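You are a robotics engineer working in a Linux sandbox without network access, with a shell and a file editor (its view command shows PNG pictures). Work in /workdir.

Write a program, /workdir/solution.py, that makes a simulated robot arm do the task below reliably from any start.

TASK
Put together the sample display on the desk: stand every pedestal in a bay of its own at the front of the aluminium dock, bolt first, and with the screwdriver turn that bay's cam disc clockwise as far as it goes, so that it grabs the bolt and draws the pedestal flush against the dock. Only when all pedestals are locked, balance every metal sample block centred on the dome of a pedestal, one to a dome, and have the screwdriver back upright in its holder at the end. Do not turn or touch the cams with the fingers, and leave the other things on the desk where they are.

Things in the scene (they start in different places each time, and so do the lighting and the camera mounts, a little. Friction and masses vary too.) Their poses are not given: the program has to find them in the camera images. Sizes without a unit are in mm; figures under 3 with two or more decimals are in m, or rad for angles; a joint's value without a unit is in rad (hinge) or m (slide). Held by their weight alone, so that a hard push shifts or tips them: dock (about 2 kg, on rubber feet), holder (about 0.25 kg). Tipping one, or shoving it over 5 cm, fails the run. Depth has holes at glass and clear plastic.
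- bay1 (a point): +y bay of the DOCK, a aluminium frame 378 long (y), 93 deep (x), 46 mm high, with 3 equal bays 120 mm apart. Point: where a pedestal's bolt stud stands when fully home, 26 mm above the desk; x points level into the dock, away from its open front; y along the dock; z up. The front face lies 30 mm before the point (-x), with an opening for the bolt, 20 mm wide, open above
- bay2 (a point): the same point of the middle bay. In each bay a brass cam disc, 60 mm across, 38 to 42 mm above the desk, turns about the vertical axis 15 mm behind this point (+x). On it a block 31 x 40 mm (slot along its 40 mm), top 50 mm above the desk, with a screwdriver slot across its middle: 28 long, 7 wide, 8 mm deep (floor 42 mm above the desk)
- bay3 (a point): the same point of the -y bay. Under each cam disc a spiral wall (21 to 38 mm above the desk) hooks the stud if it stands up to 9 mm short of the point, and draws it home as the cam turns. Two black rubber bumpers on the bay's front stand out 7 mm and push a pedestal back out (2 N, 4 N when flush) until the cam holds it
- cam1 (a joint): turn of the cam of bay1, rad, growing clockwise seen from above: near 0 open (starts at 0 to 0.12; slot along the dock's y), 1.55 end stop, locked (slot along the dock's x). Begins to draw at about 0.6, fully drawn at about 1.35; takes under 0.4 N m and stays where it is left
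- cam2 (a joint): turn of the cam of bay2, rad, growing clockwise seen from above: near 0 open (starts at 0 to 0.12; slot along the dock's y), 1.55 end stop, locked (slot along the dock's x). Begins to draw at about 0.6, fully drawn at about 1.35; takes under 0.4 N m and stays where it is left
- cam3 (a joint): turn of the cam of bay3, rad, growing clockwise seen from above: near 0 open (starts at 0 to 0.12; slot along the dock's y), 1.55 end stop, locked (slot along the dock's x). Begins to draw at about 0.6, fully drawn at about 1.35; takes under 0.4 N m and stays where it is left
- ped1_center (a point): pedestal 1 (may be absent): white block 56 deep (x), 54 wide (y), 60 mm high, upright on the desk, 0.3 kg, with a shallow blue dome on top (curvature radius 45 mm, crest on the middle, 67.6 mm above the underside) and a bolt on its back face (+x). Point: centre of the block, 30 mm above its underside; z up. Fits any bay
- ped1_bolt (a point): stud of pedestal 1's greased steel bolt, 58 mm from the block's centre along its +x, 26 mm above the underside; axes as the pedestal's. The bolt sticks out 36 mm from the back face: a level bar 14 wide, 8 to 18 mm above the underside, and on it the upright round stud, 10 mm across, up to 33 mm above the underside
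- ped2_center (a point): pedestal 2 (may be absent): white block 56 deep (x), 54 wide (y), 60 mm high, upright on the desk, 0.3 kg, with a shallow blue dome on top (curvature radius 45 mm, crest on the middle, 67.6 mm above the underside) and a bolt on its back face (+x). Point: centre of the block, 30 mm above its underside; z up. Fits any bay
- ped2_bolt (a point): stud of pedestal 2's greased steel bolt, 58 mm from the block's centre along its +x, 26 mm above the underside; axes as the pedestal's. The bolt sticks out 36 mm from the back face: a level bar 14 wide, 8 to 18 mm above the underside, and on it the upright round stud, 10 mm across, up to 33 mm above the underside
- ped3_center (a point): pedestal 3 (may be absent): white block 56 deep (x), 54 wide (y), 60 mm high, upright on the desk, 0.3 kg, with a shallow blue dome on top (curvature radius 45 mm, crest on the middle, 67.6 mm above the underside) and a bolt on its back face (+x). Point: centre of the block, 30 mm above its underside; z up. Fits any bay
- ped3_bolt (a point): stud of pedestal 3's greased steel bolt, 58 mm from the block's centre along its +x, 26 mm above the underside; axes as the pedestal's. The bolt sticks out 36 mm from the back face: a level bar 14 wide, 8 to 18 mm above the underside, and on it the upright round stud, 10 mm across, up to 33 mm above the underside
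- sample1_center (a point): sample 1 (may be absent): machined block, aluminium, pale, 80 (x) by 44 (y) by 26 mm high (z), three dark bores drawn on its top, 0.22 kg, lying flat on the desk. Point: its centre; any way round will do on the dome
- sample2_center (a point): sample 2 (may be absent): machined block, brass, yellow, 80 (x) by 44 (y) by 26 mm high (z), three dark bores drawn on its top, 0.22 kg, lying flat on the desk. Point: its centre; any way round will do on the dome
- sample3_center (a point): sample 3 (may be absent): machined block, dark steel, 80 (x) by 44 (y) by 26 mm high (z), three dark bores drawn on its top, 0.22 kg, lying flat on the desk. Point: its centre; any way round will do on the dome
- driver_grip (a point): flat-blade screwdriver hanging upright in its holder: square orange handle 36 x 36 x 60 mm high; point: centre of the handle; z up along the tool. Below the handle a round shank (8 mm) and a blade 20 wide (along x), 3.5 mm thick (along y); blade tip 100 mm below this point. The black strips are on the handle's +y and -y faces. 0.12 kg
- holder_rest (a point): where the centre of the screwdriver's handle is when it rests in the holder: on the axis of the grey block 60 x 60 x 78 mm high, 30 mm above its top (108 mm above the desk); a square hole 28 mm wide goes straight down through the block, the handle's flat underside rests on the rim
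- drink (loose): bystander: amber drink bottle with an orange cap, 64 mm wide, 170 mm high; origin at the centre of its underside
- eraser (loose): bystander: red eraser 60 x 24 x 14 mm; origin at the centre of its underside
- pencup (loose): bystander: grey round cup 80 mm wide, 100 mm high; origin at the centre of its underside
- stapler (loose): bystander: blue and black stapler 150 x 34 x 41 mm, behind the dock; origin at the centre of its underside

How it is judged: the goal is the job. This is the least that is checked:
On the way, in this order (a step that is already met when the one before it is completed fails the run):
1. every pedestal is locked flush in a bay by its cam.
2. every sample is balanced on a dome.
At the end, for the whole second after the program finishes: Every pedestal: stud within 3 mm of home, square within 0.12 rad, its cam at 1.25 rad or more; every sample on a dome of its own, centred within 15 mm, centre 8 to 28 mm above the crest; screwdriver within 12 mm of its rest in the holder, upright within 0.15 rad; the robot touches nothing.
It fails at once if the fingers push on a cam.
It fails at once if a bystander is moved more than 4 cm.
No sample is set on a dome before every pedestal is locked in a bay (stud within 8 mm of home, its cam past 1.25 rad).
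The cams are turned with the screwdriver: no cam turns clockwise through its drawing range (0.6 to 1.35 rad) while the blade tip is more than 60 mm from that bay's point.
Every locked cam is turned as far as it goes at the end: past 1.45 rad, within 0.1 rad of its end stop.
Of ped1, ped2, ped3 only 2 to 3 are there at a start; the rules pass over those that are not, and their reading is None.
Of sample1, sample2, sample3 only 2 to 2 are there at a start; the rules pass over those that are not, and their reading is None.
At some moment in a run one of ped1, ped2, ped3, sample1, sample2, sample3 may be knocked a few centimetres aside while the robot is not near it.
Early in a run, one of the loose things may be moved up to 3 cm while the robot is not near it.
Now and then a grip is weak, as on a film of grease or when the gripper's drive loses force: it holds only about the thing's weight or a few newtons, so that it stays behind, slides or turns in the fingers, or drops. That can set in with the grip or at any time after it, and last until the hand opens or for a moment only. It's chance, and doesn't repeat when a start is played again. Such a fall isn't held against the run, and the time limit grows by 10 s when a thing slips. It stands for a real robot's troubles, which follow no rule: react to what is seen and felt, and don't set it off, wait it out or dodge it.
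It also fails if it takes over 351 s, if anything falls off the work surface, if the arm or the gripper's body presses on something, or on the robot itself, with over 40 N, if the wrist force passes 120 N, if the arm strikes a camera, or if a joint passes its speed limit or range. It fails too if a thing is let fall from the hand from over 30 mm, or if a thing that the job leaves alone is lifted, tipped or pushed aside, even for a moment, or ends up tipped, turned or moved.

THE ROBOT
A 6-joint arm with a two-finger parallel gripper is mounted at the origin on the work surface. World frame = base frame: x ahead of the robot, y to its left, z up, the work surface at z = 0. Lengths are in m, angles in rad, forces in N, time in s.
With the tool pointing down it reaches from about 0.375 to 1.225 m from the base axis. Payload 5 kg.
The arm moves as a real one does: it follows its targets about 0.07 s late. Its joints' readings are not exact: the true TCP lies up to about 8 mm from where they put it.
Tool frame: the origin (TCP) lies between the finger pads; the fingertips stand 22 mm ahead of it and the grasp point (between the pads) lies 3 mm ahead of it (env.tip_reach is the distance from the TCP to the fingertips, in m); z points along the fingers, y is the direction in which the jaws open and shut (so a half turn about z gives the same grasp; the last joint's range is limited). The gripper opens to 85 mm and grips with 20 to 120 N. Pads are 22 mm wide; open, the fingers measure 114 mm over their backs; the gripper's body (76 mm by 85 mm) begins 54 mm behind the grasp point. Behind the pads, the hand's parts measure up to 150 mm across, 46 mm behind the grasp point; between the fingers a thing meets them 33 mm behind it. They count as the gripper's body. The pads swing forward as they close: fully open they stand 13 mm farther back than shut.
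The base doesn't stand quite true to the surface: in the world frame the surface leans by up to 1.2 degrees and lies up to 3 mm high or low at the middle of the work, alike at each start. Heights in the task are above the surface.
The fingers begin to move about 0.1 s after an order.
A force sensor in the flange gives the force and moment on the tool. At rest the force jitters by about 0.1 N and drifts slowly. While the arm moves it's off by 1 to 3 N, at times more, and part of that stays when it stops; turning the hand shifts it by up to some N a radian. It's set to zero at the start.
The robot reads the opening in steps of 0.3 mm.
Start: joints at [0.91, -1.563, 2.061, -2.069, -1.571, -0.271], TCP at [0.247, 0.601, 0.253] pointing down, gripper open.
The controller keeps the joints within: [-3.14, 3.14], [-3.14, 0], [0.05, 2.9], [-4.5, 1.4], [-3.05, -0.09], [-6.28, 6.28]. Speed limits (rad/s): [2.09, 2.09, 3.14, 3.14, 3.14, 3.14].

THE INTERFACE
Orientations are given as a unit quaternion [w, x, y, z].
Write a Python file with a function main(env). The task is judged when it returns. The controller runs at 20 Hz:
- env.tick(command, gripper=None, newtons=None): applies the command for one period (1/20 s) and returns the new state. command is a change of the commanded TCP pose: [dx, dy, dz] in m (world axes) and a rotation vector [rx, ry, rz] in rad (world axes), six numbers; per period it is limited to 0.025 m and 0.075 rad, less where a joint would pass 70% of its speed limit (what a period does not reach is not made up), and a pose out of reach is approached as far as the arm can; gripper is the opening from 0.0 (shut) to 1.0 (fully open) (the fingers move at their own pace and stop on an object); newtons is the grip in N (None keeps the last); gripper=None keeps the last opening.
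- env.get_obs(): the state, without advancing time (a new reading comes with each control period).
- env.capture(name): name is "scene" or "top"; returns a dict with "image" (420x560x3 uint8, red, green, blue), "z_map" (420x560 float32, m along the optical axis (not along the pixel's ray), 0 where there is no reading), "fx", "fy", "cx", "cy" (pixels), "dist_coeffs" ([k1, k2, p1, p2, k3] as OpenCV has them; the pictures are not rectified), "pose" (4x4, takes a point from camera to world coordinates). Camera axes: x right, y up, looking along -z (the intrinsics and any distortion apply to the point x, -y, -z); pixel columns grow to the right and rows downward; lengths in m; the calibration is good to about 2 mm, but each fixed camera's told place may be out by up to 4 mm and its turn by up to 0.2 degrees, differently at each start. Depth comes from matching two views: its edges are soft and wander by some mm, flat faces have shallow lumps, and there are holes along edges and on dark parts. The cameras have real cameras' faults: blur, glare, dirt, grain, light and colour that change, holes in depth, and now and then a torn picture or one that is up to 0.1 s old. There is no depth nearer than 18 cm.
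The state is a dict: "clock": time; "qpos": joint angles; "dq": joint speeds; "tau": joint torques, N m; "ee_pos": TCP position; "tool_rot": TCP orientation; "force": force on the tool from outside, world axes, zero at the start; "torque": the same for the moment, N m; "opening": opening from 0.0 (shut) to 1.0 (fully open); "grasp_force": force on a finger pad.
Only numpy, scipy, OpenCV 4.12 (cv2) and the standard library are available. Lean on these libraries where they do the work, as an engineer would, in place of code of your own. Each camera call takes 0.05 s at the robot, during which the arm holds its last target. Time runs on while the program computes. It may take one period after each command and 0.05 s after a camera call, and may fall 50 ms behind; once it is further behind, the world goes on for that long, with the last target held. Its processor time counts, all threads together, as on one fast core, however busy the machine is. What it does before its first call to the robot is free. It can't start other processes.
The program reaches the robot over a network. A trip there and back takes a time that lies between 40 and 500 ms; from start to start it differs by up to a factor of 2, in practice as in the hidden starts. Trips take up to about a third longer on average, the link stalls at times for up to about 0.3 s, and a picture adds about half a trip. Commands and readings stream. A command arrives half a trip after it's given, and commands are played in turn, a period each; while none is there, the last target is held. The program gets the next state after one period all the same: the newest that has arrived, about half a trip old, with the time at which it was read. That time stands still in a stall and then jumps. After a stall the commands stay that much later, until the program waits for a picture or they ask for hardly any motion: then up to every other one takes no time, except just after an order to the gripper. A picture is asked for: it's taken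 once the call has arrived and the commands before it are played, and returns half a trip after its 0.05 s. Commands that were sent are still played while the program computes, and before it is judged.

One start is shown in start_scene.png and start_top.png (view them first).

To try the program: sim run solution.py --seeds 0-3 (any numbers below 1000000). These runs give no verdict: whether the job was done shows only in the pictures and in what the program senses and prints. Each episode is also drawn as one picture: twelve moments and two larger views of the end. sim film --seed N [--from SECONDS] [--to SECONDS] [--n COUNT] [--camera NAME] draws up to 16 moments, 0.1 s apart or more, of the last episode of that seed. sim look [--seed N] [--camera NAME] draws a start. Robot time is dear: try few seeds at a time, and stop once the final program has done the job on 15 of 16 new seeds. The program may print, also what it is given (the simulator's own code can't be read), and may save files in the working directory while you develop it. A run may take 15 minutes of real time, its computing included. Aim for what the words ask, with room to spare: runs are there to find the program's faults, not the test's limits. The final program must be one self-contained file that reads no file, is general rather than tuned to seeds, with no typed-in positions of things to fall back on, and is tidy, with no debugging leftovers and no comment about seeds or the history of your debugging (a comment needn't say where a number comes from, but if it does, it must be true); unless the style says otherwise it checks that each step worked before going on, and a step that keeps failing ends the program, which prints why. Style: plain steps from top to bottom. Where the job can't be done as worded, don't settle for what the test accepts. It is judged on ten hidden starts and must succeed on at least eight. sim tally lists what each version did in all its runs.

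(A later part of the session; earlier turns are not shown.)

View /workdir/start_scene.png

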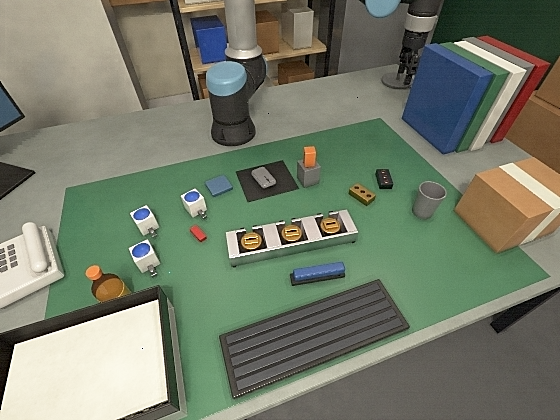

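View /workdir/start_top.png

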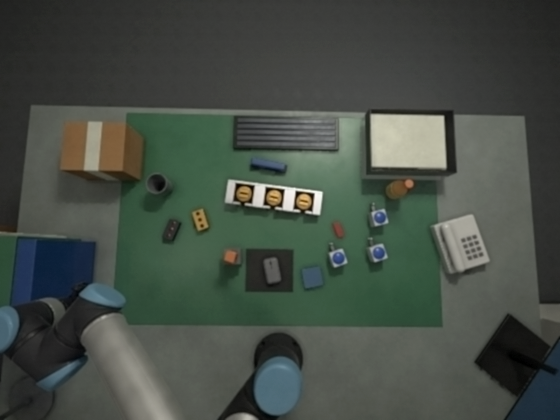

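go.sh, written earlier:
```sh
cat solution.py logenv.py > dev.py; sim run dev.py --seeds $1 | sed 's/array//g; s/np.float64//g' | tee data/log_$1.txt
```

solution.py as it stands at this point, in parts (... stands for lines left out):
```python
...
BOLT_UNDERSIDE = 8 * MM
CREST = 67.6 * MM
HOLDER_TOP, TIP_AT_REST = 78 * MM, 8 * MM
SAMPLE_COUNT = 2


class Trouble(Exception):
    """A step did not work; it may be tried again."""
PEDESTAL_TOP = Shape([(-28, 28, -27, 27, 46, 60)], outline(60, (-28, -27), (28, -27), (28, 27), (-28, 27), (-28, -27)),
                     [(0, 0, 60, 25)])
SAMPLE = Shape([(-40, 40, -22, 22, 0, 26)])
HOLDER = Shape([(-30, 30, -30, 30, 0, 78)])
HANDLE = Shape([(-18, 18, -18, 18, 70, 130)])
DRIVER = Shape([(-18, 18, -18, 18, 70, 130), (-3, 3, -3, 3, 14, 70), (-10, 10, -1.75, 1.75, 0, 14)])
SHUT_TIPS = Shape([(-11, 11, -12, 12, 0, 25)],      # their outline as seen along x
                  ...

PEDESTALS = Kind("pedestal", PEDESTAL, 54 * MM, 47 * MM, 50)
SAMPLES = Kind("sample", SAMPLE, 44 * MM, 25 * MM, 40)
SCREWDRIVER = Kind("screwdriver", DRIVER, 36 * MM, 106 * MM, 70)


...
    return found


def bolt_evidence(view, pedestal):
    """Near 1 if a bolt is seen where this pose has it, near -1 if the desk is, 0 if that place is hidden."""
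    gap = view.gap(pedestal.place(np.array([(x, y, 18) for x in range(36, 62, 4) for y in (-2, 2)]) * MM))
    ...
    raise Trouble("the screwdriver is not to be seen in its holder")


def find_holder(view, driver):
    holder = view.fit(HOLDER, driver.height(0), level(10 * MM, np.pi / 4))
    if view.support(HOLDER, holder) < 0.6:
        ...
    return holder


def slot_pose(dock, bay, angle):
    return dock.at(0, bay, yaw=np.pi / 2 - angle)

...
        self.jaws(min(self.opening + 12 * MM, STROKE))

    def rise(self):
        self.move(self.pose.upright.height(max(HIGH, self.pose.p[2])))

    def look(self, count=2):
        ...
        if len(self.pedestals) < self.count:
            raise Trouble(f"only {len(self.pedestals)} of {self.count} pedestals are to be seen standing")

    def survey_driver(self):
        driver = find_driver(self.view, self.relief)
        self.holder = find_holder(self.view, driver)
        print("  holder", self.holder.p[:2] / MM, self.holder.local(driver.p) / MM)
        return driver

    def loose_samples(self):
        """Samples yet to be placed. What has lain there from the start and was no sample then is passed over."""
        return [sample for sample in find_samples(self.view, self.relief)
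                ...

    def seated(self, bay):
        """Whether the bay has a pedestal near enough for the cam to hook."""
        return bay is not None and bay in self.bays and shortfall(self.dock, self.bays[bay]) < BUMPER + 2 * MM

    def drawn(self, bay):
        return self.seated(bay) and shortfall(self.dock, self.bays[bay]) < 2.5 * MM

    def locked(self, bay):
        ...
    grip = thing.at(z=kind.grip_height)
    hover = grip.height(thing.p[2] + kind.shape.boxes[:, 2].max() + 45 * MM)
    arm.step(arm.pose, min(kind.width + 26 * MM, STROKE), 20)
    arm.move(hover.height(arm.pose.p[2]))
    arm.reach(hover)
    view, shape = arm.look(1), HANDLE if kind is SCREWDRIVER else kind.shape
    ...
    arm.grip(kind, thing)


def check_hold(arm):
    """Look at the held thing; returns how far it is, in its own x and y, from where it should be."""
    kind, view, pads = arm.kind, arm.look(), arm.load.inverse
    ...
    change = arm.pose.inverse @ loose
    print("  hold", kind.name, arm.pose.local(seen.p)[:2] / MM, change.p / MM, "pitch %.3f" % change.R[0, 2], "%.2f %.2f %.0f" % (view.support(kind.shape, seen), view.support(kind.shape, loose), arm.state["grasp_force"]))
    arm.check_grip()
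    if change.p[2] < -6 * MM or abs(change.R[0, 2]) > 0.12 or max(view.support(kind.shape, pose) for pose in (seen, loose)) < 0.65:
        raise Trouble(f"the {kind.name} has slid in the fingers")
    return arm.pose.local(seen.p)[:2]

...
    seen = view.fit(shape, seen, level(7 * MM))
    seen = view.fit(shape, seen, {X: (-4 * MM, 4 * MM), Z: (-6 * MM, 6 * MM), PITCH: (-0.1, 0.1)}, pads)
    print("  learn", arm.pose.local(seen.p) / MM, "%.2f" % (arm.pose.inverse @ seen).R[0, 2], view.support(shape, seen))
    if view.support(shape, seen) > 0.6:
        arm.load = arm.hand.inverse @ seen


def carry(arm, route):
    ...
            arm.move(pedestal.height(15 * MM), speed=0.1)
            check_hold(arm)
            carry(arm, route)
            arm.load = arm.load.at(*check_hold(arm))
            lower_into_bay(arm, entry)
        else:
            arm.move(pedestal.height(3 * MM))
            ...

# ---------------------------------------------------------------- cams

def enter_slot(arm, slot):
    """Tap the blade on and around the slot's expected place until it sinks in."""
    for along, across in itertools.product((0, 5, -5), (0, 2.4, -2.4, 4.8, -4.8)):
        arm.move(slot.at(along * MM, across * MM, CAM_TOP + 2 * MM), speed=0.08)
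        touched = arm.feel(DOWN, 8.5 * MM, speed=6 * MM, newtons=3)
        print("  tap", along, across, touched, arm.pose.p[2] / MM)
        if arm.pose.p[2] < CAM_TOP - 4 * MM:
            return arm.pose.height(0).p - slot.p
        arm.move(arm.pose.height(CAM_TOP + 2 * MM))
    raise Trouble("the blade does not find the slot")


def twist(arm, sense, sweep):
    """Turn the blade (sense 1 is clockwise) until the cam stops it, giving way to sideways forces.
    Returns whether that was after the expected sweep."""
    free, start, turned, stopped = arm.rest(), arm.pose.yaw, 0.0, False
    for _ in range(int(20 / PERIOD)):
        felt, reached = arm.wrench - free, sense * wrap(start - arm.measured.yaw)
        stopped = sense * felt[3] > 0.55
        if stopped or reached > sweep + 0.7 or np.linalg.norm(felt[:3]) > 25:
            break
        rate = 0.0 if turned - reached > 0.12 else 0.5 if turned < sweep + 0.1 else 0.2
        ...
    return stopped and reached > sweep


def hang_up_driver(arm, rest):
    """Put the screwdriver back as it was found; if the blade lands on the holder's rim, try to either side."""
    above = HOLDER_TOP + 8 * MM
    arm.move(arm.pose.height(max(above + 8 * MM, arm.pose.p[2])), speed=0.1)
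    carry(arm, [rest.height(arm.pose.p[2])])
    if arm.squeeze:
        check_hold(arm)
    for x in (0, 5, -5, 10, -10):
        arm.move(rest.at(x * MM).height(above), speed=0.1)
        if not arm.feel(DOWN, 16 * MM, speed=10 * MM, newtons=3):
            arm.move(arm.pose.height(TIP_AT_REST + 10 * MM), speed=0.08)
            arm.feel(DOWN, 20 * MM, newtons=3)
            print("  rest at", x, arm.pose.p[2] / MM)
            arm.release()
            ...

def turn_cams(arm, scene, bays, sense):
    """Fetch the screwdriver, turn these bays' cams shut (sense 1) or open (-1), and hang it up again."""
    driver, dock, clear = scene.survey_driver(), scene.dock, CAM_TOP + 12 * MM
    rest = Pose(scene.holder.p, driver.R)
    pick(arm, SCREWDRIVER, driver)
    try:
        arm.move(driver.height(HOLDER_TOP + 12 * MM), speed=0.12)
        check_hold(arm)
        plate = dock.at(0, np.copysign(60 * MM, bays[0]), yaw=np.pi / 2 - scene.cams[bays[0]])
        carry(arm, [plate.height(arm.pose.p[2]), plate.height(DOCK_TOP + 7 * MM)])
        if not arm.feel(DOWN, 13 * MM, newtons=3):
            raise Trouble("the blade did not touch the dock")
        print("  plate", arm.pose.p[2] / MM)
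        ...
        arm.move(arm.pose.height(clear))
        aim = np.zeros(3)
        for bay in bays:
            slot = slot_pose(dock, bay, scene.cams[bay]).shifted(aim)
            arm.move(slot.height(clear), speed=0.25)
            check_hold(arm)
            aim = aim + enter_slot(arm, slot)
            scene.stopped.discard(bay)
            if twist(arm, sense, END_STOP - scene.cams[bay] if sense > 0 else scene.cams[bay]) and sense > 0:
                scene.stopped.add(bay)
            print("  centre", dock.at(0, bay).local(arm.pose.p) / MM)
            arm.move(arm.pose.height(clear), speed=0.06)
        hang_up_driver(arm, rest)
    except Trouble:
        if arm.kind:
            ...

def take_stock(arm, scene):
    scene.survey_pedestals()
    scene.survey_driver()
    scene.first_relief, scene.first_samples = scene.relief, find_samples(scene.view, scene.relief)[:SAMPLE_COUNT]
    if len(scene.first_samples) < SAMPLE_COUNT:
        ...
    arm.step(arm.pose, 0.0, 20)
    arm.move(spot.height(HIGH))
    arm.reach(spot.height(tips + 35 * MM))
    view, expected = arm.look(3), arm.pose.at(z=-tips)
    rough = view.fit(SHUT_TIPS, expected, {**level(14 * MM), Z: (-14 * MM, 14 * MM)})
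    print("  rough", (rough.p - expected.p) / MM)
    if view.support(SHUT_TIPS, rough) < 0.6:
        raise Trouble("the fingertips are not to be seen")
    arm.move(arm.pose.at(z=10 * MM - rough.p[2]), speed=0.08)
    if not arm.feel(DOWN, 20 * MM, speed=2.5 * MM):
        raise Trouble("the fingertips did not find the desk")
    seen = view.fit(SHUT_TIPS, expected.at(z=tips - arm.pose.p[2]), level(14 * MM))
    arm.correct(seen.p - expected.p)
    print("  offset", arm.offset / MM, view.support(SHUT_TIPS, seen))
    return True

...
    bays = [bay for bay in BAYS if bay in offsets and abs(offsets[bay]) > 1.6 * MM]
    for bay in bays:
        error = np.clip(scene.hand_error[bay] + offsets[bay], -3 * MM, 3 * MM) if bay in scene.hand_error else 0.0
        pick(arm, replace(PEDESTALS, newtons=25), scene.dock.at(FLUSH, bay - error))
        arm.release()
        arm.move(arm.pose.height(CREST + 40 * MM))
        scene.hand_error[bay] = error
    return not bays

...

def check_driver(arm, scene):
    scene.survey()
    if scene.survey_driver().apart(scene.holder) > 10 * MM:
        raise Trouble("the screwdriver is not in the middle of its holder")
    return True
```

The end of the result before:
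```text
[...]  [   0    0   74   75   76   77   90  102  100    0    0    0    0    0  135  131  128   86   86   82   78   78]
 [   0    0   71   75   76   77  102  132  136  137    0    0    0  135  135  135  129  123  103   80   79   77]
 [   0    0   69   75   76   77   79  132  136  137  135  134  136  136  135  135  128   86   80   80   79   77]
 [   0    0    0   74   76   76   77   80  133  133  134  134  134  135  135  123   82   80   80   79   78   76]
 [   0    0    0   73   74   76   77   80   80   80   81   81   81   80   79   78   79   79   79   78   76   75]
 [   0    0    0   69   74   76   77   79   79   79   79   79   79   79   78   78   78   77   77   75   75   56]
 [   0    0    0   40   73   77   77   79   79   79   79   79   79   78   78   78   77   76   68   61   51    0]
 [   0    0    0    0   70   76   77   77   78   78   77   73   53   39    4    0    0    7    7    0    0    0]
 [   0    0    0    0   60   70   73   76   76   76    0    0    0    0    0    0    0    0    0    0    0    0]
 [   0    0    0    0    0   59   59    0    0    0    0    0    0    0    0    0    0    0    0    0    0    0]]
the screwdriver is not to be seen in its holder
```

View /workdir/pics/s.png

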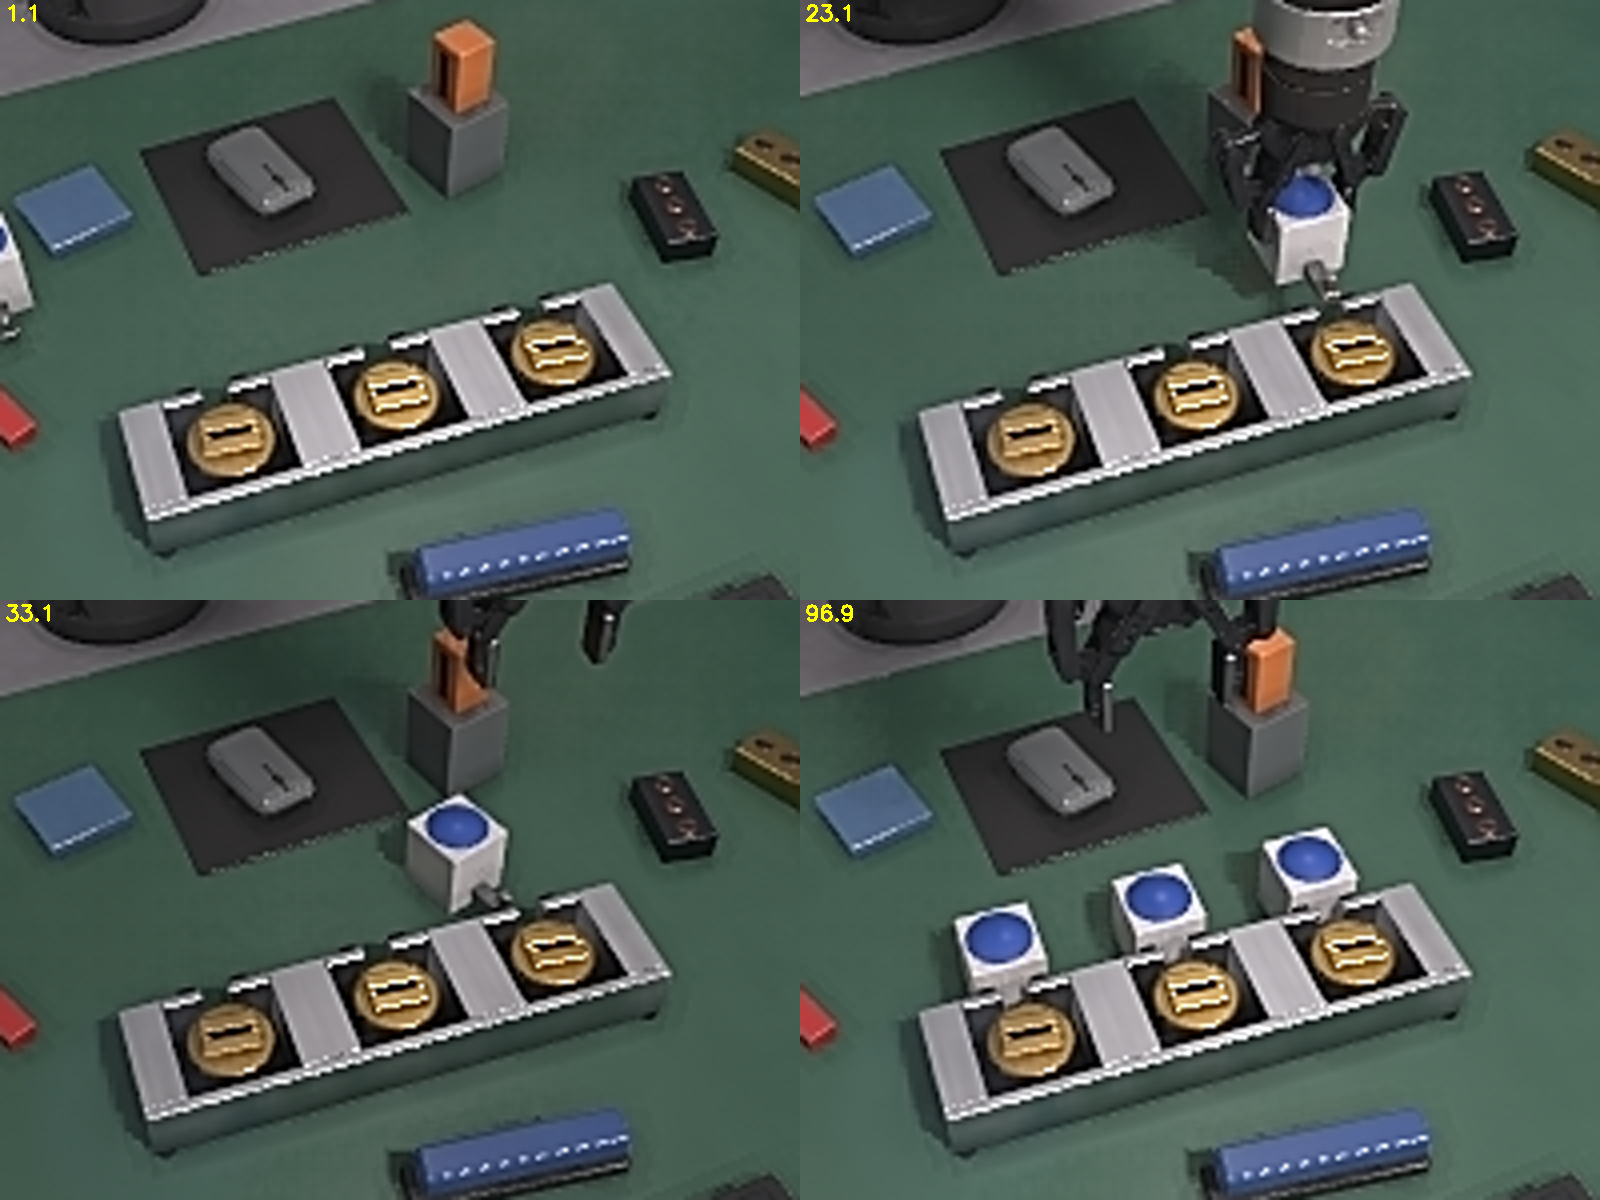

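```bash
cd /workdir; cp solution.py v2.py; python3 - <<'E'
s=open('solution.py').read()
def rep(a,b):
    global s
    assert a in s,a
    s=s.replace(a,b)
def between(a,b,new):
    global s
    i=s.index(a); j=s.index(b,i); s=s[:i]+new+s[j:]
between("HIGH = ","BAYS =","""HIGH = 230 * MM                     # hand height that clears everything
LOOKOUT = 350 * MM                  # hand height that leaves the camera's view free
""")
rep("self.move(self.pose.upright.height(max(HIGH, self.pose.p[2])))","self.move(self.pose.upright.height(LOOKOUT), speed=0.45)")
rep("arm.move(hover.height(arm.pose.p[2]))","arm.move(hover.height(min(arm.pose.p[2], HIGH)))")
rep("106 * MM, 70)","106 * MM, 85)")
rep("HOLDER = Shape([(-30, 30, -30, 30, 0, 78)])\n","")
between("def find_holder","def slot_pose","")
between("    def survey_driver","    def loose_samples","")
rep("    scene.survey_driver()\n    scene.first","    scene.holder = find_driver(scene.view, scene.relief)\n    scene.first")
rep("scene.survey_driver().apart","find_driver(scene.view, scene.relief).apart")
rep("BUMPER + 2 * MM","BUMPER + 2.5 * MM")
rep("self.bays[bay]) < 2.5 * MM","self.bays[bay]) < 3.5 * MM")
between("    view, expected = arm.look(3)","    print(\"  offset\"",'''    view, expected = arm.look(3), arm.pose.at(z=-tips)
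    arm.move(arm.pose.height(tips + 15 * MM), speed=0.08)
    if not arm.feel(DOWN, 30 * MM, speed=2.5 * MM):
        raise Trouble("the fingertips did not find the desk")
    seen = view.fit(SHUT_TIPS, expected.at(z=tips - arm.pose.p[2]), level(14 * MM))
    if view.support(SHUT_TIPS, seen) < 0.5:
        arm.rise()
        raise Trouble("the fingertips are not to be seen")
    arm.correct(seen.p - expected.p)
''')
rep("""            arm.load = arm.load.at(*check_hold(arm))
            lower""","""            along, across = check_hold(arm)
            arm.load = arm.load.at(along)
            arm.correct(across * entry.R[:, 1])     # the jaws centre a thing, so this part is the arm's own error
            lower""")
between("def pick(","def check_hold",'''def approach(arm, kind, thing):
    """Bring the opened hand above a thing."""
    hover = thing.at(z=kind.shape.boxes[:, 2].max() + 45 * MM)
    arm.step(arm.pose, min(kind.width + 26 * MM, STROKE), 20)
    arm.move(hover.height(min(arm.pose.p[2], HIGH)))
    arm.reach(hover)


def pick(arm, kind, thing):
    """Grip a thing from above, after a last look at it from close by."""
    approach(arm, kind, thing)
    view, shape = arm.look(1), HANDLE if kind is SCREWDRIVER else kind.shape
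    if view.support(shape, thing) < 0.6 or view.fit(shape, thing, level(8 * MM)).apart(thing) > 6 * MM:
        raise Trouble(f"the {kind.name} is no longer where it was")
    arm.move(thing.at(z=kind.grip_height), speed=0.12)
    arm.grip(kind, thing)


''')
rep("""        pick(arm, replace(PEDESTALS, newtons=25), scene.dock.at(FLUSH, bay - error))
        arm.release()
        arm.move(arm.pose.height(CREST + 40 * MM))
""","""        centred = scene.dock.at(FLUSH, bay - error)
        approach(arm, PEDESTALS, centred)
        arm.move(centred.at(z=PEDESTALS.grip_height), speed=0.12)
        arm.jaws(PEDESTALS.width - 5 * MM, speed=0.04, newtons=25)
        arm.release()
        arm.move(arm.pose.height(CREST + 40 * MM))
""")
rep(", replace\n","\n")
rep("""    if change.p[2] < -6 * MM or abs(change.R[0, 2]) > 0.12 or max(view.support(kind.shape, pose) for pose in (seen, loose)) < 0.65:
""","""    if change.p[2] < -6 * MM or abs(change.R[0, 2]) > SWUNG or max(view.support(kind.shape, pose) for pose in (seen, loose)) < 0.6:
""")
rep("SAMPLE_COUNT = 2\n","SAMPLE_COUNT = 2\nSWUNG = 0.13                        # a held thing's tilt that the camera can tell from none\n")
rep("""    if view.support(shape, seen) > 0.6:
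        arm.load = arm.hand.inverse @ seen
""","""    change = arm.pose.inverse @ seen
    if view.support(shape, seen) > 0.6:
        arm.load = arm.load @ change if abs(change.R[0, 2]) > SWUNG else arm.load.at(z=change.p[2])
""")
between("def enter_slot","def twist",'''def enter_slot(arm, slot):
    """Tap the blade on and around the slot's expected place until it sinks in; returns where that was."""
    z = CAM_TOP + 6 * MM
    for along, across in itertools.product((0, 5, -5), (0, 2.4, -2.4, 4.8, -4.8, 7.2, -7.2)):
        arm.move(slot.at(along * MM, across * MM, z), speed=0.08)
        touched = arm.feel(DOWN, z - SLOT_FLOOR - 1.5 * MM, speed=6 * MM, newtons=3)
        print("  tap", along, across, touched, arm.pose.p[2] / MM)
        if arm.pose.p[2] < CAM_TOP - 4 * MM:
            return arm.pose.height(0)
        if arm.pose.p[2] > CAM_TOP + 2 * MM:
            raise Trouble("the screwdriver has slid in the fingers")
        z = arm.pose.p[2] + 2 * MM
        arm.move(arm.pose.height(z))
    raise Trouble("the blade does not find the slot")


''')
rep("aim = aim + enter_slot(arm, slot)","aim = aim + enter_slot(arm, slot).p - slot.p")
rep("reached > sweep + 0.7","reached > sweep + (0.9 if sense > 0 else 0.4)")
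rep("""    if arm.squeeze:
        check_hold(arm)
    for x in""","    for x in")
rep("above = HOLDER_TOP + 8 * MM","above = HOLDER_TOP + 10 * MM")
rep("arm.feel(DOWN, 16 * MM, speed=10 * MM, newtons=3):","arm.feel(DOWN, 18 * MM, speed=10 * MM, newtons=3):")
rep("arm.move(arm.pose.height(TIP_AT_REST + 10 * MM), speed=0.08)\n            arm.feel(DOWN, 20 * MM, newtons=3)","arm.move(arm.pose.height(TIP_AT_REST + 12 * MM), speed=0.08)\n            arm.feel(DOWN, 24 * MM, newtons=3)")
rep("driver, dock, clear = scene.survey_driver(),","driver, dock, clear = find_driver(scene.view, scene.relief),")
rep("    rest = Pose(scene.holder.p, driver.R)\n","")
rep("hang_up_driver(arm, rest)\n","hang_up_driver(arm, driver)\n")
rep("driver.height(HOLDER_TOP + 12 * MM)","driver.height(HOLDER_TOP + 16 * MM)")
rep("plate.height(DOCK_TOP + 7 * MM)])\n        if not arm.feel(DOWN, 13 * MM","plate.height(DOCK_TOP + 10 * MM)])\n        if not arm.feel(DOWN, 16 * MM")
rep("""            slot = slot_pose(dock, bay, scene.cams[bay]).shifted(aim)
            arm.move(slot.height(clear), speed=0.25)
            check_hold(arm)
""","""            if sense > 0 and has_moved(arm.look(1), scene.bays[bay]):
                continue
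            slot = slot_pose(dock, bay, scene.cams[bay]).shifted(aim)
            arm.move(slot.height(clear), speed=0.25)
""")
rep("def bolt_evidence",'''def has_moved(view, pedestal):
    """Whether the camera sees past much of where the pedestal's top was."""
    top = np.array([(x, y, 60) for x in range(-22, 23, 4) for y in range(-22, 23, 4)]) * MM
    gap = view.gap(pedestal.place(top))
    print("  moved?", np.mean(gap > 20 * MM), np.mean(gap < -20 * MM))
    return np.mean(gap > 20 * MM) > 0.15


def bolt_evidence''')
open('solution.py','w').write(s)
E
cat > hack.py <<'E'

_lock=lock_cams; _n=[0]
def lock_cams(arm,scene):
    if not _n[0]:
        _n[0]=1; scene.survey_pedestals()
        free=[b for b in BAYS if b not in scene.bays]
        if free:
            scene.bays[free[0]]=scene.pedestals[0]; turn_cams(arm,scene,free,1); until_done(reopen_cams,arm,scene)
    return _lock(arm,scene)
E
cat solution.py hack.py logenv.py > dev2.py; (sim run dev2.py --seeds 0 > data/log_hack.txt &) ; time sh go.sh 3,7,8 | grep -v -E 'driver\?|route|on dome.* 0.0$|sample\?|desk at'; sleep 60;  grep -v -E 'driver\?|route|on dome.* 0.0$|sample\?|desk at' data/log_hack.txt | sed 's/array//g'
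```

```text
seed 3: ran (226.82 s, 5.81 s of it while the program computed)
  peaks (forces smoothed over 0.04 s; joint_speed as a share of its limit): {'wrist_N': 37.14, 'joint_speed': 0.52}
  printed:
    2.7   peds [(([ -65.7, -356.8]), '-0.361'), (([-199.6, -354.8]), '0.010'), (([-235.4, -202.5]), '0.429')] ['0.08', '0.08', '0.11'] [595.7 -22. ]
    16.5   offset [0.4 4.5 2.1] 1.0
    19.0   peds [(([ -65.7, -356.9]), '-0.361'), (([-199.6, -354.8]), '0.009'), (([-235.5, -202.4]), '0.427')] ['0.08', '0.08', '0.11'] [595.7 -22. ]
    25.2   hold pedestal [-1.7 -5. ] [ 0.2 -5.   1.1] pitch -0.042 0.95 0.98 53
    28.8   hold pedestal [-2.7  0.5] [-0.8  0.5  0.1] pitch -0.036 0.89 0.95 53
    35.9   bumper at 10.51635869428505
    39.5   peds [(([ -65.7, -356.8]), '-0.361'), (([-81.3, 119. ]), '0.002'), (([-199.5, -354.8]), '0.013')] ['0.09', '0.08', '0.11'] [595.7 -22. ]
    45.8   !! grasp force 48.93119931221008 34.120380878448486 53.28026932084309
    46.9   learn [ -1.4   0.2 -13.9] 0.02 1.0
    49.4 seat_pedestals: the grip on the pedestal weakened
    51.7   peds [(([ -66.2, -356.7]), '-0.361'), (([-81.4, 119.1]), '-0.001'), (([-199.8, -354.8]), '0.008')] ['0.08', '0.08', '0.11'] [595.7 -22. ]
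    57.4   hold pedestal [-0.4  0.2] [-1.6  0.2  0.5] pitch 0.028 0.97 0.99 53
    61.0   hold pedestal [-4.7 -1.6] [-4.1 -1.6  0.8] pitch -0.011 0.91 0.95 53
    68.4   bumper at 9.19694424224965
    71.8   peds [(([-81.3, 119. ]), '0.002'), (([-80.9,   0.1]), '0.007'), (([-199.6, -354.8]), '0.008')] ['0.09', '0.08', '0.11'] [595.7 -22. ]
    78.6   hold pedestal [-1.1 -1.9] [-0.1 -1.9  0.4] pitch -0.009 0.93 0.92 53
    81.5   hold pedestal [-3.1  0.1] [-2.3  0.1  0.5] pitch -0.005 1.00 1.00 53
    89.5   bumper at 9.795120367402141
    93.0   peds [(([ -80.7, -120.5]), '-0.000'), (([-81.,   0.]), '0.007'), (([-81.2, 119. ]), '0.002')] ['0.08', '0.08', '0.11'] [595.7 -22. ]
    94.1   peds [(([ -80.8, -120.5]), '0.004'), (([-81. ,   0.1]), '0.007'), (([-81.3, 119. ]), '0.003')] ['0.09', '0.08', '0.11'] [595.7 -22. ]
    101.6   hold screwdriver [-6.2  2.7] [-11.3   2.7  -0.5] pitch 0.075 0.88 0.96 85
    106.6   plate 45.8376950751859
    107.5   moved? 0.0 0.7083333333333334
    110.1   tap 0 0 True 50.03720572184077
    112.3   tap 0 2.4 False 43.49999999999999
    117.8   turned 1.855 1.815 of 1.460 True [-1.2 -1.7  1.   0.7]
    118.3   centre [-1.6 -3.3 43.5]
    119.4   moved? 0.006944444444444444 0.0
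    124.0   tap 0 0 True 49.76312845237861
    126.2   tap 0 2.4 False 43.49999999999999
    131.3   turned 1.865 1.829 of 1.470 True [ 1.  -1.  -0.3  0.7]
    131.9   centre [-3.7 -2.5 43.5]
    132.9   moved? 0.006944444444444444 0.0
    138.0   tap 0 0 False 43.50000000000002
    143.2   turned 1.840 1.804 of 1.440 True [-1.  -1.5 -0.6  0.8]
    143.7   centre [-4.9 -1.8 43.5]
    154.1   rest at 0 8.437117053737426
    157.4   peds [(([ -73.5, -117.1]), '0.001'), (([-73.7,   3. ]), '0.018'), (([-74. , 122.5]), '0.004')] ['1.57', '1.54', '1.54'] [595.7 -22. ]
    159.6   peds [(([-73.6,   2.8]), '0.012'), (([ -73.5, -117. ]), '-0.007'), (([-73.9, 122.5]), '0.004')] ['1.57', '1.54', '1.54'] [595.7 -22. ]
    177.1   peds [(([-74.1,   0.2]), '0.009'), (([ -73.9, -120.5]), '0.003'), (([-73.8, 120.7]), '0.006')] ['1.56', '1.55', '1.53'] [595.7 -22. ]
    185.5   hold sample [1.1 1.3] [-1.4  1.3 -1.4] pitch 0.010 0.85 0.92 41
    190.1   hold sample [3.4 1.8] [ 1.2  1.8 -1.2] pitch 0.023 1.00 1.00 41
    193.9   gauge 3.2097200611569625
    198.1   dome at 67.34662813618901
    201.2   on dome [-0.  -1.2  0. ] -0.115 1.0
    208.8   hold sample [-4.5  0.6] [-5.8  0.6 -1. ] pitch 0.075 1.00 1.00 41
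    213.5   hold sample [-0.9  2.8] [-0.9  2.8  0.1] pitch 0.074 1.00 1.00 41
    217.7   gauge 2.37565018483959
    221.9   dome at 67.16901488101745
    225.1   on dome [-0.4 -5.   0. ] -0.035 0.75
    225.1   on dome [-0.1 -1.2  0. ] -0.111 1.0
    225.2 The display is put together.
    /workdir/data/run_24107386374.pkl 82 shots
seed 7: ran (249.17 s, 6.62 s of it while the program computed)
  peaks (forces smoothed over 0.04 s; joint_speed as a share of its limit): {'wrist_N': 25.99, 'joint_speed': 0.4}
  printed:
    2.6   peds [(([ -60.2, -420.1]), '0.397'), (([-186.4, -412.7]), '-0.127'), (([-231.2, -259.5]), '0.123')] ['0.11', '0.07', '0.09'] [621.7  27.9]
    17.1   offset [-0.8  9.3  4.7] 1.0
    19.5   peds [(([ -60.2, -420. ]), '0.399'), (([-186.5, -412.7]), '-0.121'), (([-231.1, -259.3]), '0.125')] ['0.11', '0.07', '0.09'] [621.7  27.8]
    25.9   hold pedestal [-2.3 -7.1] [-0.6 -7.1  2.3] pitch 0.003 0.93 0.93 53
    29.9   hold pedestal [-3.3 -2.8] [-2.3 -2.8  0.3] pitch -0.015 0.96 1.00 53
    37.2   bumper at 9.871772113702049
    40.7   peds [(([ -60.2, -420. ]), '0.396'), (([-126. ,   95.6]), '0.331'), (([-186.5, -412.6]), '-0.126')] ['0.11', '0.07', '0.09'] [621.7  27.8]
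    46.6   hold pedestal [-0.7 -2.2] [-1.5 -2.2  1.7] pitch 0.023 0.99 0.99 53
    49.2   hold pedestal [-0.4 -1.5] [ 0.1 -1.5  2.2] pitch 0.021 0.95 0.95 47
    56.3   bumper at 9.818652113981017
    59.6   peds [(([ -81.3, -120.6]), '-0.004'), (([ -60.2, -420. ]), '0.397'), (([-186.5, -412.7]), '-0.129')] ['0.11', '0.06', '0.09'] [621.7  27.8]
    66.2   hold pedestal [-2.2 -3. ] [ 0.1 -3.   2.6] pitch -0.003 0.99 0.99 53
    71.0   hold pedestal [-4.1  1.3] [-3.5  1.3  0.3] pitch -0.004 1.00 1.00 53
    78.6   bumper at 9.810011900429668
    82.0   peds [(([-80.7, 119.5]), '-0.004'), (([ -81.2, -120.5]), '-0.003'), (([-186.3, -412.6]), '-0.121')] ['0.11', '0.07', '0.09'] [621.7  27.8]
    89.4   hold pedestal [-1.9 -2.1] [ 0.  -2.1  0.9] pitch -0.018 0.89 0.94 53
    93.4   hold pedestal [-4.2 -0.9] [-3.1 -0.9 -0. ] pitch -0.021 0.95 0.95 53
    101.0   bumper at 9.900681498088842
    104.5   peds [(([-80.8, 119.4]), '0.000'), (([-81.1,  -0.2]), '0.002'), (([ -81.1, -120.5]), '-0.004')] ['0.11', '0.07', '0.09'] [621.7  27.8]
    105.5   peds [(([-80.7, 119.4]), '0.000'), (([-81. ,  -0.2]), '0.013'), (([ -81.2, -120.5]), '-0.002')] ['0.11', '0.07', '0.09'] [621.7  27.8]
    110.8   !! grasp force 85.11497855186462 62.08995580673218 35.34168618266978
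    110.9   !! grasp force 62.08995580673218 23.57422649860382 35.609426229508195
    113.3   learn [-4.1 -0.1  0.4] 0.00 0.9361702127659575
    120.1   rest at 0 8.45581814186261
    121.0 lock_cams: the grip on the screwdriver weakened
    123.2   peds [(([-80.7, 119.5]), '0.004'), (([-81.1,  -0.2]), '0.012'), (([ -81.2, -120.5]), '-0.005')] ['0.11', '0.07', '0.09'] [621.7  27.8]
    129.8   hold screwdriver [-4.2  0.1] [-4.7  0.1  0.4] pitch 0.008 0.96 1.00 85
    134.4   plate 46.45402823488978
    135.2   moved? 0.0 0.625
    137.8   tap 0 0 True 49.9237672642256
    139.9   tap 0 2.4 False 43.49999999999997
    145.0   turned 1.830 1.795 of 1.440 True [ 2.  -1.4 -1.9  0.6]
    145.5   centre [-1.7 -2.8 43.5]
    146.5   moved? 0.006944444444444444 0.0
    150.9   tap 0 0 True 49.967690001607124
    153.0   tap 0 2.4 False 43.49999999999999
    158.2   turned 1.880 1.844 of 1.480 True [ 0.8 -1.5 -0.   0.7]
    158.7   centre [-4.2 -2.2 43.5]
    159.8   moved? 0.006944444444444444 0.0
    165.1   tap 0 0 False 43.49999999999999
    170.4   turned 1.855 1.813 of 1.460 True [ 1.8 -1.6 -4.4  0.7]
    170.9   centre [-4.9 -1.9 43.5]
    180.8   rest at 0 7.854390715570494
    183.9   peds [(([-73.3, 122.4]), '0.007'), (([-73.3,   2.6]), '-0.001'), (([ -73.5, -117.3]), '0.010')] ['1.57', '1.56', '1.57'] [621.7  27.8]
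    186.2   peds [(([-73.3, 122.4]), '0.001'), (([-73.5,   2.6]), '0.008'), (([ -73.5, -117.2]), '0.009')] ['1.57', '1.56', '1.57'] [621.7  27.8]
    203.2   peds [(([-73.4, 120.5]), '-0.009'), (([-73.9,  -0. ]), '-0.002'), (([ -74. , -120.6]), '-0.002')] ['1.57', '1.56', '1.57'] [621.7  27.8]
    210.9   hold sample [-3.8  1. ] [-3.7  1.  -0.3] pitch -0.008 1.00 1.00 41
    214.9   hold sample [0.4 0.1] [ 1.3  0.1 -0.1] pitch -0.016 1.00 1.00 41
    218.7   gauge 3.107986497883802
    222.4   dome at 68.24383765563377
    225.4   on dome [-0.  -2.9  0. ] -0.078 0.9215686274509803
    232.8   hold sample [-0.  -1.4] [-2.9 -1.4  1.9] pitch 0.118 0.89 0.97 41
    236.8   hold sample [ 0.3 -0.1] [-0.8 -0.1  0. ] pitch 0.109 0.98 0.93 41
    240.6   gauge 3.041378926690352
    244.4   dome at 68.42831443556405
    247.5   on dome [-0.7 -0.   0. ] 0.030 0.7818181818181819
    247.6   on dome [-0.2 -2.8  0. ] -0.075 0.8823529411764706
    247.6 The display is put together.
    /workdir/data/run_24126960340.pkl 90 shots
seed 8: ran (182.08 s, 3.98 s of it while the program computed)
  peaks (forces smoothed over 0.04 s; joint_speed as a share of its limit): {'wrist_N': 37.49, 'joint_speed': 0.39}
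  printed:
    2.9   peds [(([-114.1, -425.5]), '-0.311'), (([-232.5, -247.3]), '-0.133')] ['0.14', '0.02', '0.04'] [611.8  32.5]
    16.8   offset [5.  4.5 1.1] 1.0
    19.5   peds [(([-114.3, -425.6]), '-0.310'), (([-232.4, -247. ]), '-0.141')] ['0.13', '0.02', '0.04'] [611.8  32.5]
    26.1   hold pedestal [ 0.1 -2.4] [-0.7 -2.4  2.2] pitch 0.022 0.93 0.93 53
    29.5   hold pedestal [-2.4 -1.7] [-1.4 -1.7  0.4] pitch -0.009 0.89 0.93 53
    37.4   bumper at 8.522078397328132
    41.0   peds [(([-80.9,  -0.4]), '0.001'), (([-114.5, -425.5]), '-0.310')] ['0.13', '0.02', '0.04'] [611.8  32.5]
    48.2   hold pedestal [-0.   0.5] [-0.8  0.5  0.2] pitch 0.015 0.97 0.99 53
    51.5   hold pedestal [-0.5 -0.5] [-2.8 -0.5  1.7] pitch 0.053 0.89 0.92 53
    59.6   bumper at 6.973489045662695
    63.0   peds [(([ -81., -120.]), '0.012'), (([-80.9,  -0.3]), '-0.009')] ['0.13', '0.02', '0.04'] [611.8  32.5]
    64.2   peds [(([ -81. , -119.9]), '0.014'), (([-80.7,  -0.4]), '0.015')] ['0.13', '0.02', '0.04'] [611.8  32.5]
    71.8   hold screwdriver [-3.4  1.9] [-3.7  1.9 -2.7] pitch 0.011 0.84 0.90 85
    76.9   plate 45.41484562163969
    77.8   moved? 0.0 0.0
    80.5   tap 0 0 True 49.7901180688146
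    82.7   tap 0 2.4 False 43.49999999999999
    88.1   turned 1.940 1.899 of 1.530 True [ 1.2 -0.7 -2.   0.7]
    88.6   centre [-2.6 -2.3 43.5]
    89.8   moved? 0.0 0.0
    94.6   tap 0 0 True 49.175523088808475
    96.7   tap 0 2.4 False 43.49999999999997
    102.1   turned 1.935 1.895 of 1.510 True [ 0.7 -0.9 -0.5  0.7]
    102.6   centre [-4.4 -1.5 43.5]
    112.6   rest at 0 8.856466817432477
    116.0   peds [(([ -73.4, -117. ]), '0.019'), (([-73.5,   2.9]), '0.013')] ['0.13', '1.57', '1.55'] [611.8  32.5]
    118.8   peds [(([ -73.4, -117. ]), '0.013'), (([-73.5,   2.8]), '0.003')] ['0.13', '1.56', '1.55'] [611.8  32.6]
    131.6   peds [(([ -74., -120.]), '0.016'), (([-74. ,   0.4]), '0.016')] ['0.13', '1.57', '1.55'] [611.8  32.6]
    140.7   hold sample [-2.1  1.3] [-1.7  1.3 -1.8] pitch -0.031 1.00 1.00 41
    146.1   hold sample [1.5 0.5] [1.2 0.5 0.5] pitch 0.030 0.95 0.95 41
    149.5   gauge 4.925141853743392
    153.9   dome at 66.78922052188976
    157.2   on dome [ 0.3 -1.1  0. ] -0.115 0.8909090909090909
    164.8   hold sample [ 0.3 -1.2] [-2.3 -1.2  0.2] pitch 0.053 0.90 0.88 41
    168.5   hold sample [-0.6  0.9] [ 0.9  0.9 -0.2] pitch -0.024 1.00 1.00 41
    172.6   gauge 1.4521320779278457
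    177.1   dome at 66.76114306574276
    180.5   on dome [ 0.8 -1.1  0. ] -0.069 0.8571428571428571
    180.5   on dome [ 0.2 -1.6  0. ] 0.013 0.875
    180.5 The display is put together.
    /workdir/data/run_24000518369.pkl 67 shots
seed 3 drawn, picture: /workdir/pics/film_23_3.png
seed 7 drawn, picture: /workdir/pics/film_23_7.png
seed 8 drawn, picture: /workdir/pics/film_23_8.png
3 run
seed 0: ran (280.87 s, 5.38 s of it while the program computed)
  peaks (forces smoothed over 0.04 s; joint_speed as a share of its limit): {'wrist_N': 34.94, 'joint_speed': 0.4}
  printed:
    2.8   peds [(([-176.2, -363.4]), '0.372'), (([-201.4, -222. ]), '-0.344')] ['0.02', '0.09', '0.04'] [621.1 -20.2]
    20.4   offset [-0.8  4.4  9.7] 0.75
    22.8   peds [(([-176.2, -363.2]), '0.369'), (([-201.3, -222.1]), '-0.346')] ['0.02', '0.08', '0.04'] [621.1 -20.2]
    29.6   hold pedestal [-1.2 -0.6] [-0.2 -0.6  0.4] pitch -0.013 0.97 0.98 53
    32.8   hold pedestal [-4.4  0.3] [-3.8  0.3  2.4] pitch 0.019 0.97 0.96 53
    40.5   bumper at 9.78334643791165
    44.0   peds [(([-80.8,  -0.8]), '0.012'), (([-176.2, -363.1]), '0.370')] ['0.02', '0.08', '0.04'] [621.1 -20.2]
    51.0   hold pedestal [ 1.3 -3.4] [-1.5 -3.4  2.1] pitch -0.009 1.00 0.97 53
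    51.1   !! grasp force 52.90549278259277 32.80504882335663 53.28026932084309
    52.5   learn [-2.3 -3.1 -2.6] 0.06 0.971830985915493
    56.8 seat_pedestals: the grip on the pedestal weakened
    59.2   peds [(([-80.8,  -0.7]), '0.015'), (([-241.9, -365.5]), '0.437')] ['0.02', '0.08', '0.04'] [621.1 -20.2]
    65.0   hold pedestal [ 1.5 -4.6] [-1.4 -4.6  2.9] pitch 0.012 0.88 0.90 53
    68.5   hold pedestal [-0.3 -0.8] [-0.3 -0.8  2.2] pitch 0.018 0.99 0.99 53
    76.5   bumper at 9.001565280023993
    80.4   peds [(([-80.9,  -0.8]), '0.012'), (([ -80.7, -120.1]), '0.000')] ['0.02', '0.09', '0.04'] [621.1 -20.2]
    81.7   peds [(([-80.7,  -0.8]), '0.018'), (([ -80.7, -120.1]), '-0.005')] ['0.02', '0.08', '0.04'] [621.1 -20.2]
    89.4   hold screwdriver [-0.3 -0.3] [-6.6 -0.3  0.1] pitch 0.069 0.85 0.95 80
    94.8   plate 47.301968417566066
    95.7   moved? 0.006944444444444444 0.0
    98.4   tap 0 0 True 49.90380244537844
    99.9   tap 0 2.4 True 49.42101214317963
    101.4   tap 0 -2.4 True 49.94767907727883
    103.7   tap 0 4.8 False 43.50000000000001
    109.7   turned 2.060 2.018 of 1.530 True [-1.1 -1.3  1.6  0.7]
    110.2   centre [-1.6 -2.4 43.5]
    120.1   rest at 0 7.253029431918176
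    123.5   peds [(([-80.7,  -0.8]), '0.015'), (([ -80.6, -120.2]), '-0.002')] ['1.56', '0.09', '0.04'] [621.1 -20.2]
    130.2   hold screwdriver [-1.4 -0.5] [-4.  -0.5 -1.1] pitch 0.033 0.92 0.94 79
    134.7   plate 47.384998787470074
    138.9   tap 0 0 False 43.50000000000002
    143.6   turned 1.825 1.782 of 1.560 True [-0.7  0.8 -2.9 -0.6]
    144.1   centre [-4.9  2.7 43.5]
    154.7   rest at 0 7.226236886227352
    158.3   peds [(([-80.7,  -0.8]), '0.015'), (([ -80.6, -120.2]), '-0.003')] ['0.00', '0.08', '0.03'] [621.1 -20.2]
    159.5   peds [(([-80.9,  -0.8]), '0.015'), (([ -80.6, -120.3]), '0.003')] ['0.00', '0.09', '0.04'] [621.2 -20.3]
    166.3   hold screwdriver [-9.7  1.7] [-8.8  1.7 -1.7] pitch 0.048 0.94 0.96 76
    171.7   plate 47.40474149908158
    172.7   moved? 0.006944444444444444 0.0
    175.4   tap 0 0 True 50.10844430780913
    176.9   tap 0 2.4 True 50.09182148591097
    178.5   tap 0 -2.4 True 50.1410478789678
    180.8   tap 0 4.8 False 43.499999999999716
    187.0   turned 2.045 2.005 of 1.460 True [ 0.2 -1.3  1.   0.7]
    187.6   centre [-1.5 -2.2 43.5]
    188.7   moved? 0.013888888888888888 0.0
    193.6   tap 0 0 True 50.00702670201392
    196.0   tap 0 2.4 False 43.49999999999969
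    202.3   turned 2.095 2.052 of 1.510 True [-1.7 -1.6  0.8  0.7]
    202.8   centre [-6.  -0.9 43.5]
    213.8   rest at 0 7.259574004767913
    217.0   peds [(([-73.4,   2.2]), '0.008'), (([ -73.5, -117.1]), '0.015')] ['0.00', '1.56', '1.56'] [621.2 -20.3]
    219.5   peds [(([-73.4,   2.2]), '0.007'), (([ -73.5, -117.1]), '0.008')] ['0.00', '1.56', '1.56'] [621.1 -20.3]
    232.6   peds [(([-73.6,  -0. ]), '-0.006'), (([ -73.9, -119.6]), '0.005')] ['0.00', '1.56', '1.56'] [621.1 -20.3]
    241.2   hold sample [-0.4  0.6] [-1.4  0.6 -0.3] pitch 0.030 0.95 1.00 41
    245.7   hold sample [-1.8 -0.8] [ 1.6 -0.8 -2. ] pitch 0.053 1.00 1.00 41
    249.6   gauge 3.0369350150127206
    253.3   dome at 69.01036884131435
    256.5   on dome [0.1 3.4 0. ] -0.019 1.0
    263.9   hold sample [-0.5  0.2] [-0.3  0.2 -0.2] pitch 0.005 1.00 1.00 41
    268.5   hold sample [ 1.7 -2.4] [ 1.9 -2.4 -2.2] pitch -0.056 0.88 0.89 41
    272.4   gauge 2.486872804511187
    276.1   dome at 68.82004232312815
    279.3   on dome [0.9 1.7 0. ] -0.047 0.8181818181818182
    279.3   on dome [0.2 3.4 0. ] -0.024 1.0
    279.3 The display is put together.
    /workdir/data/run_24168357409.pkl 91 shots
seed 0 drawn, picture: /workdir/pics/film_20_0.png
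1 run

real	7m26.409s
user	0m0.041s
sys	0m0.022s
```

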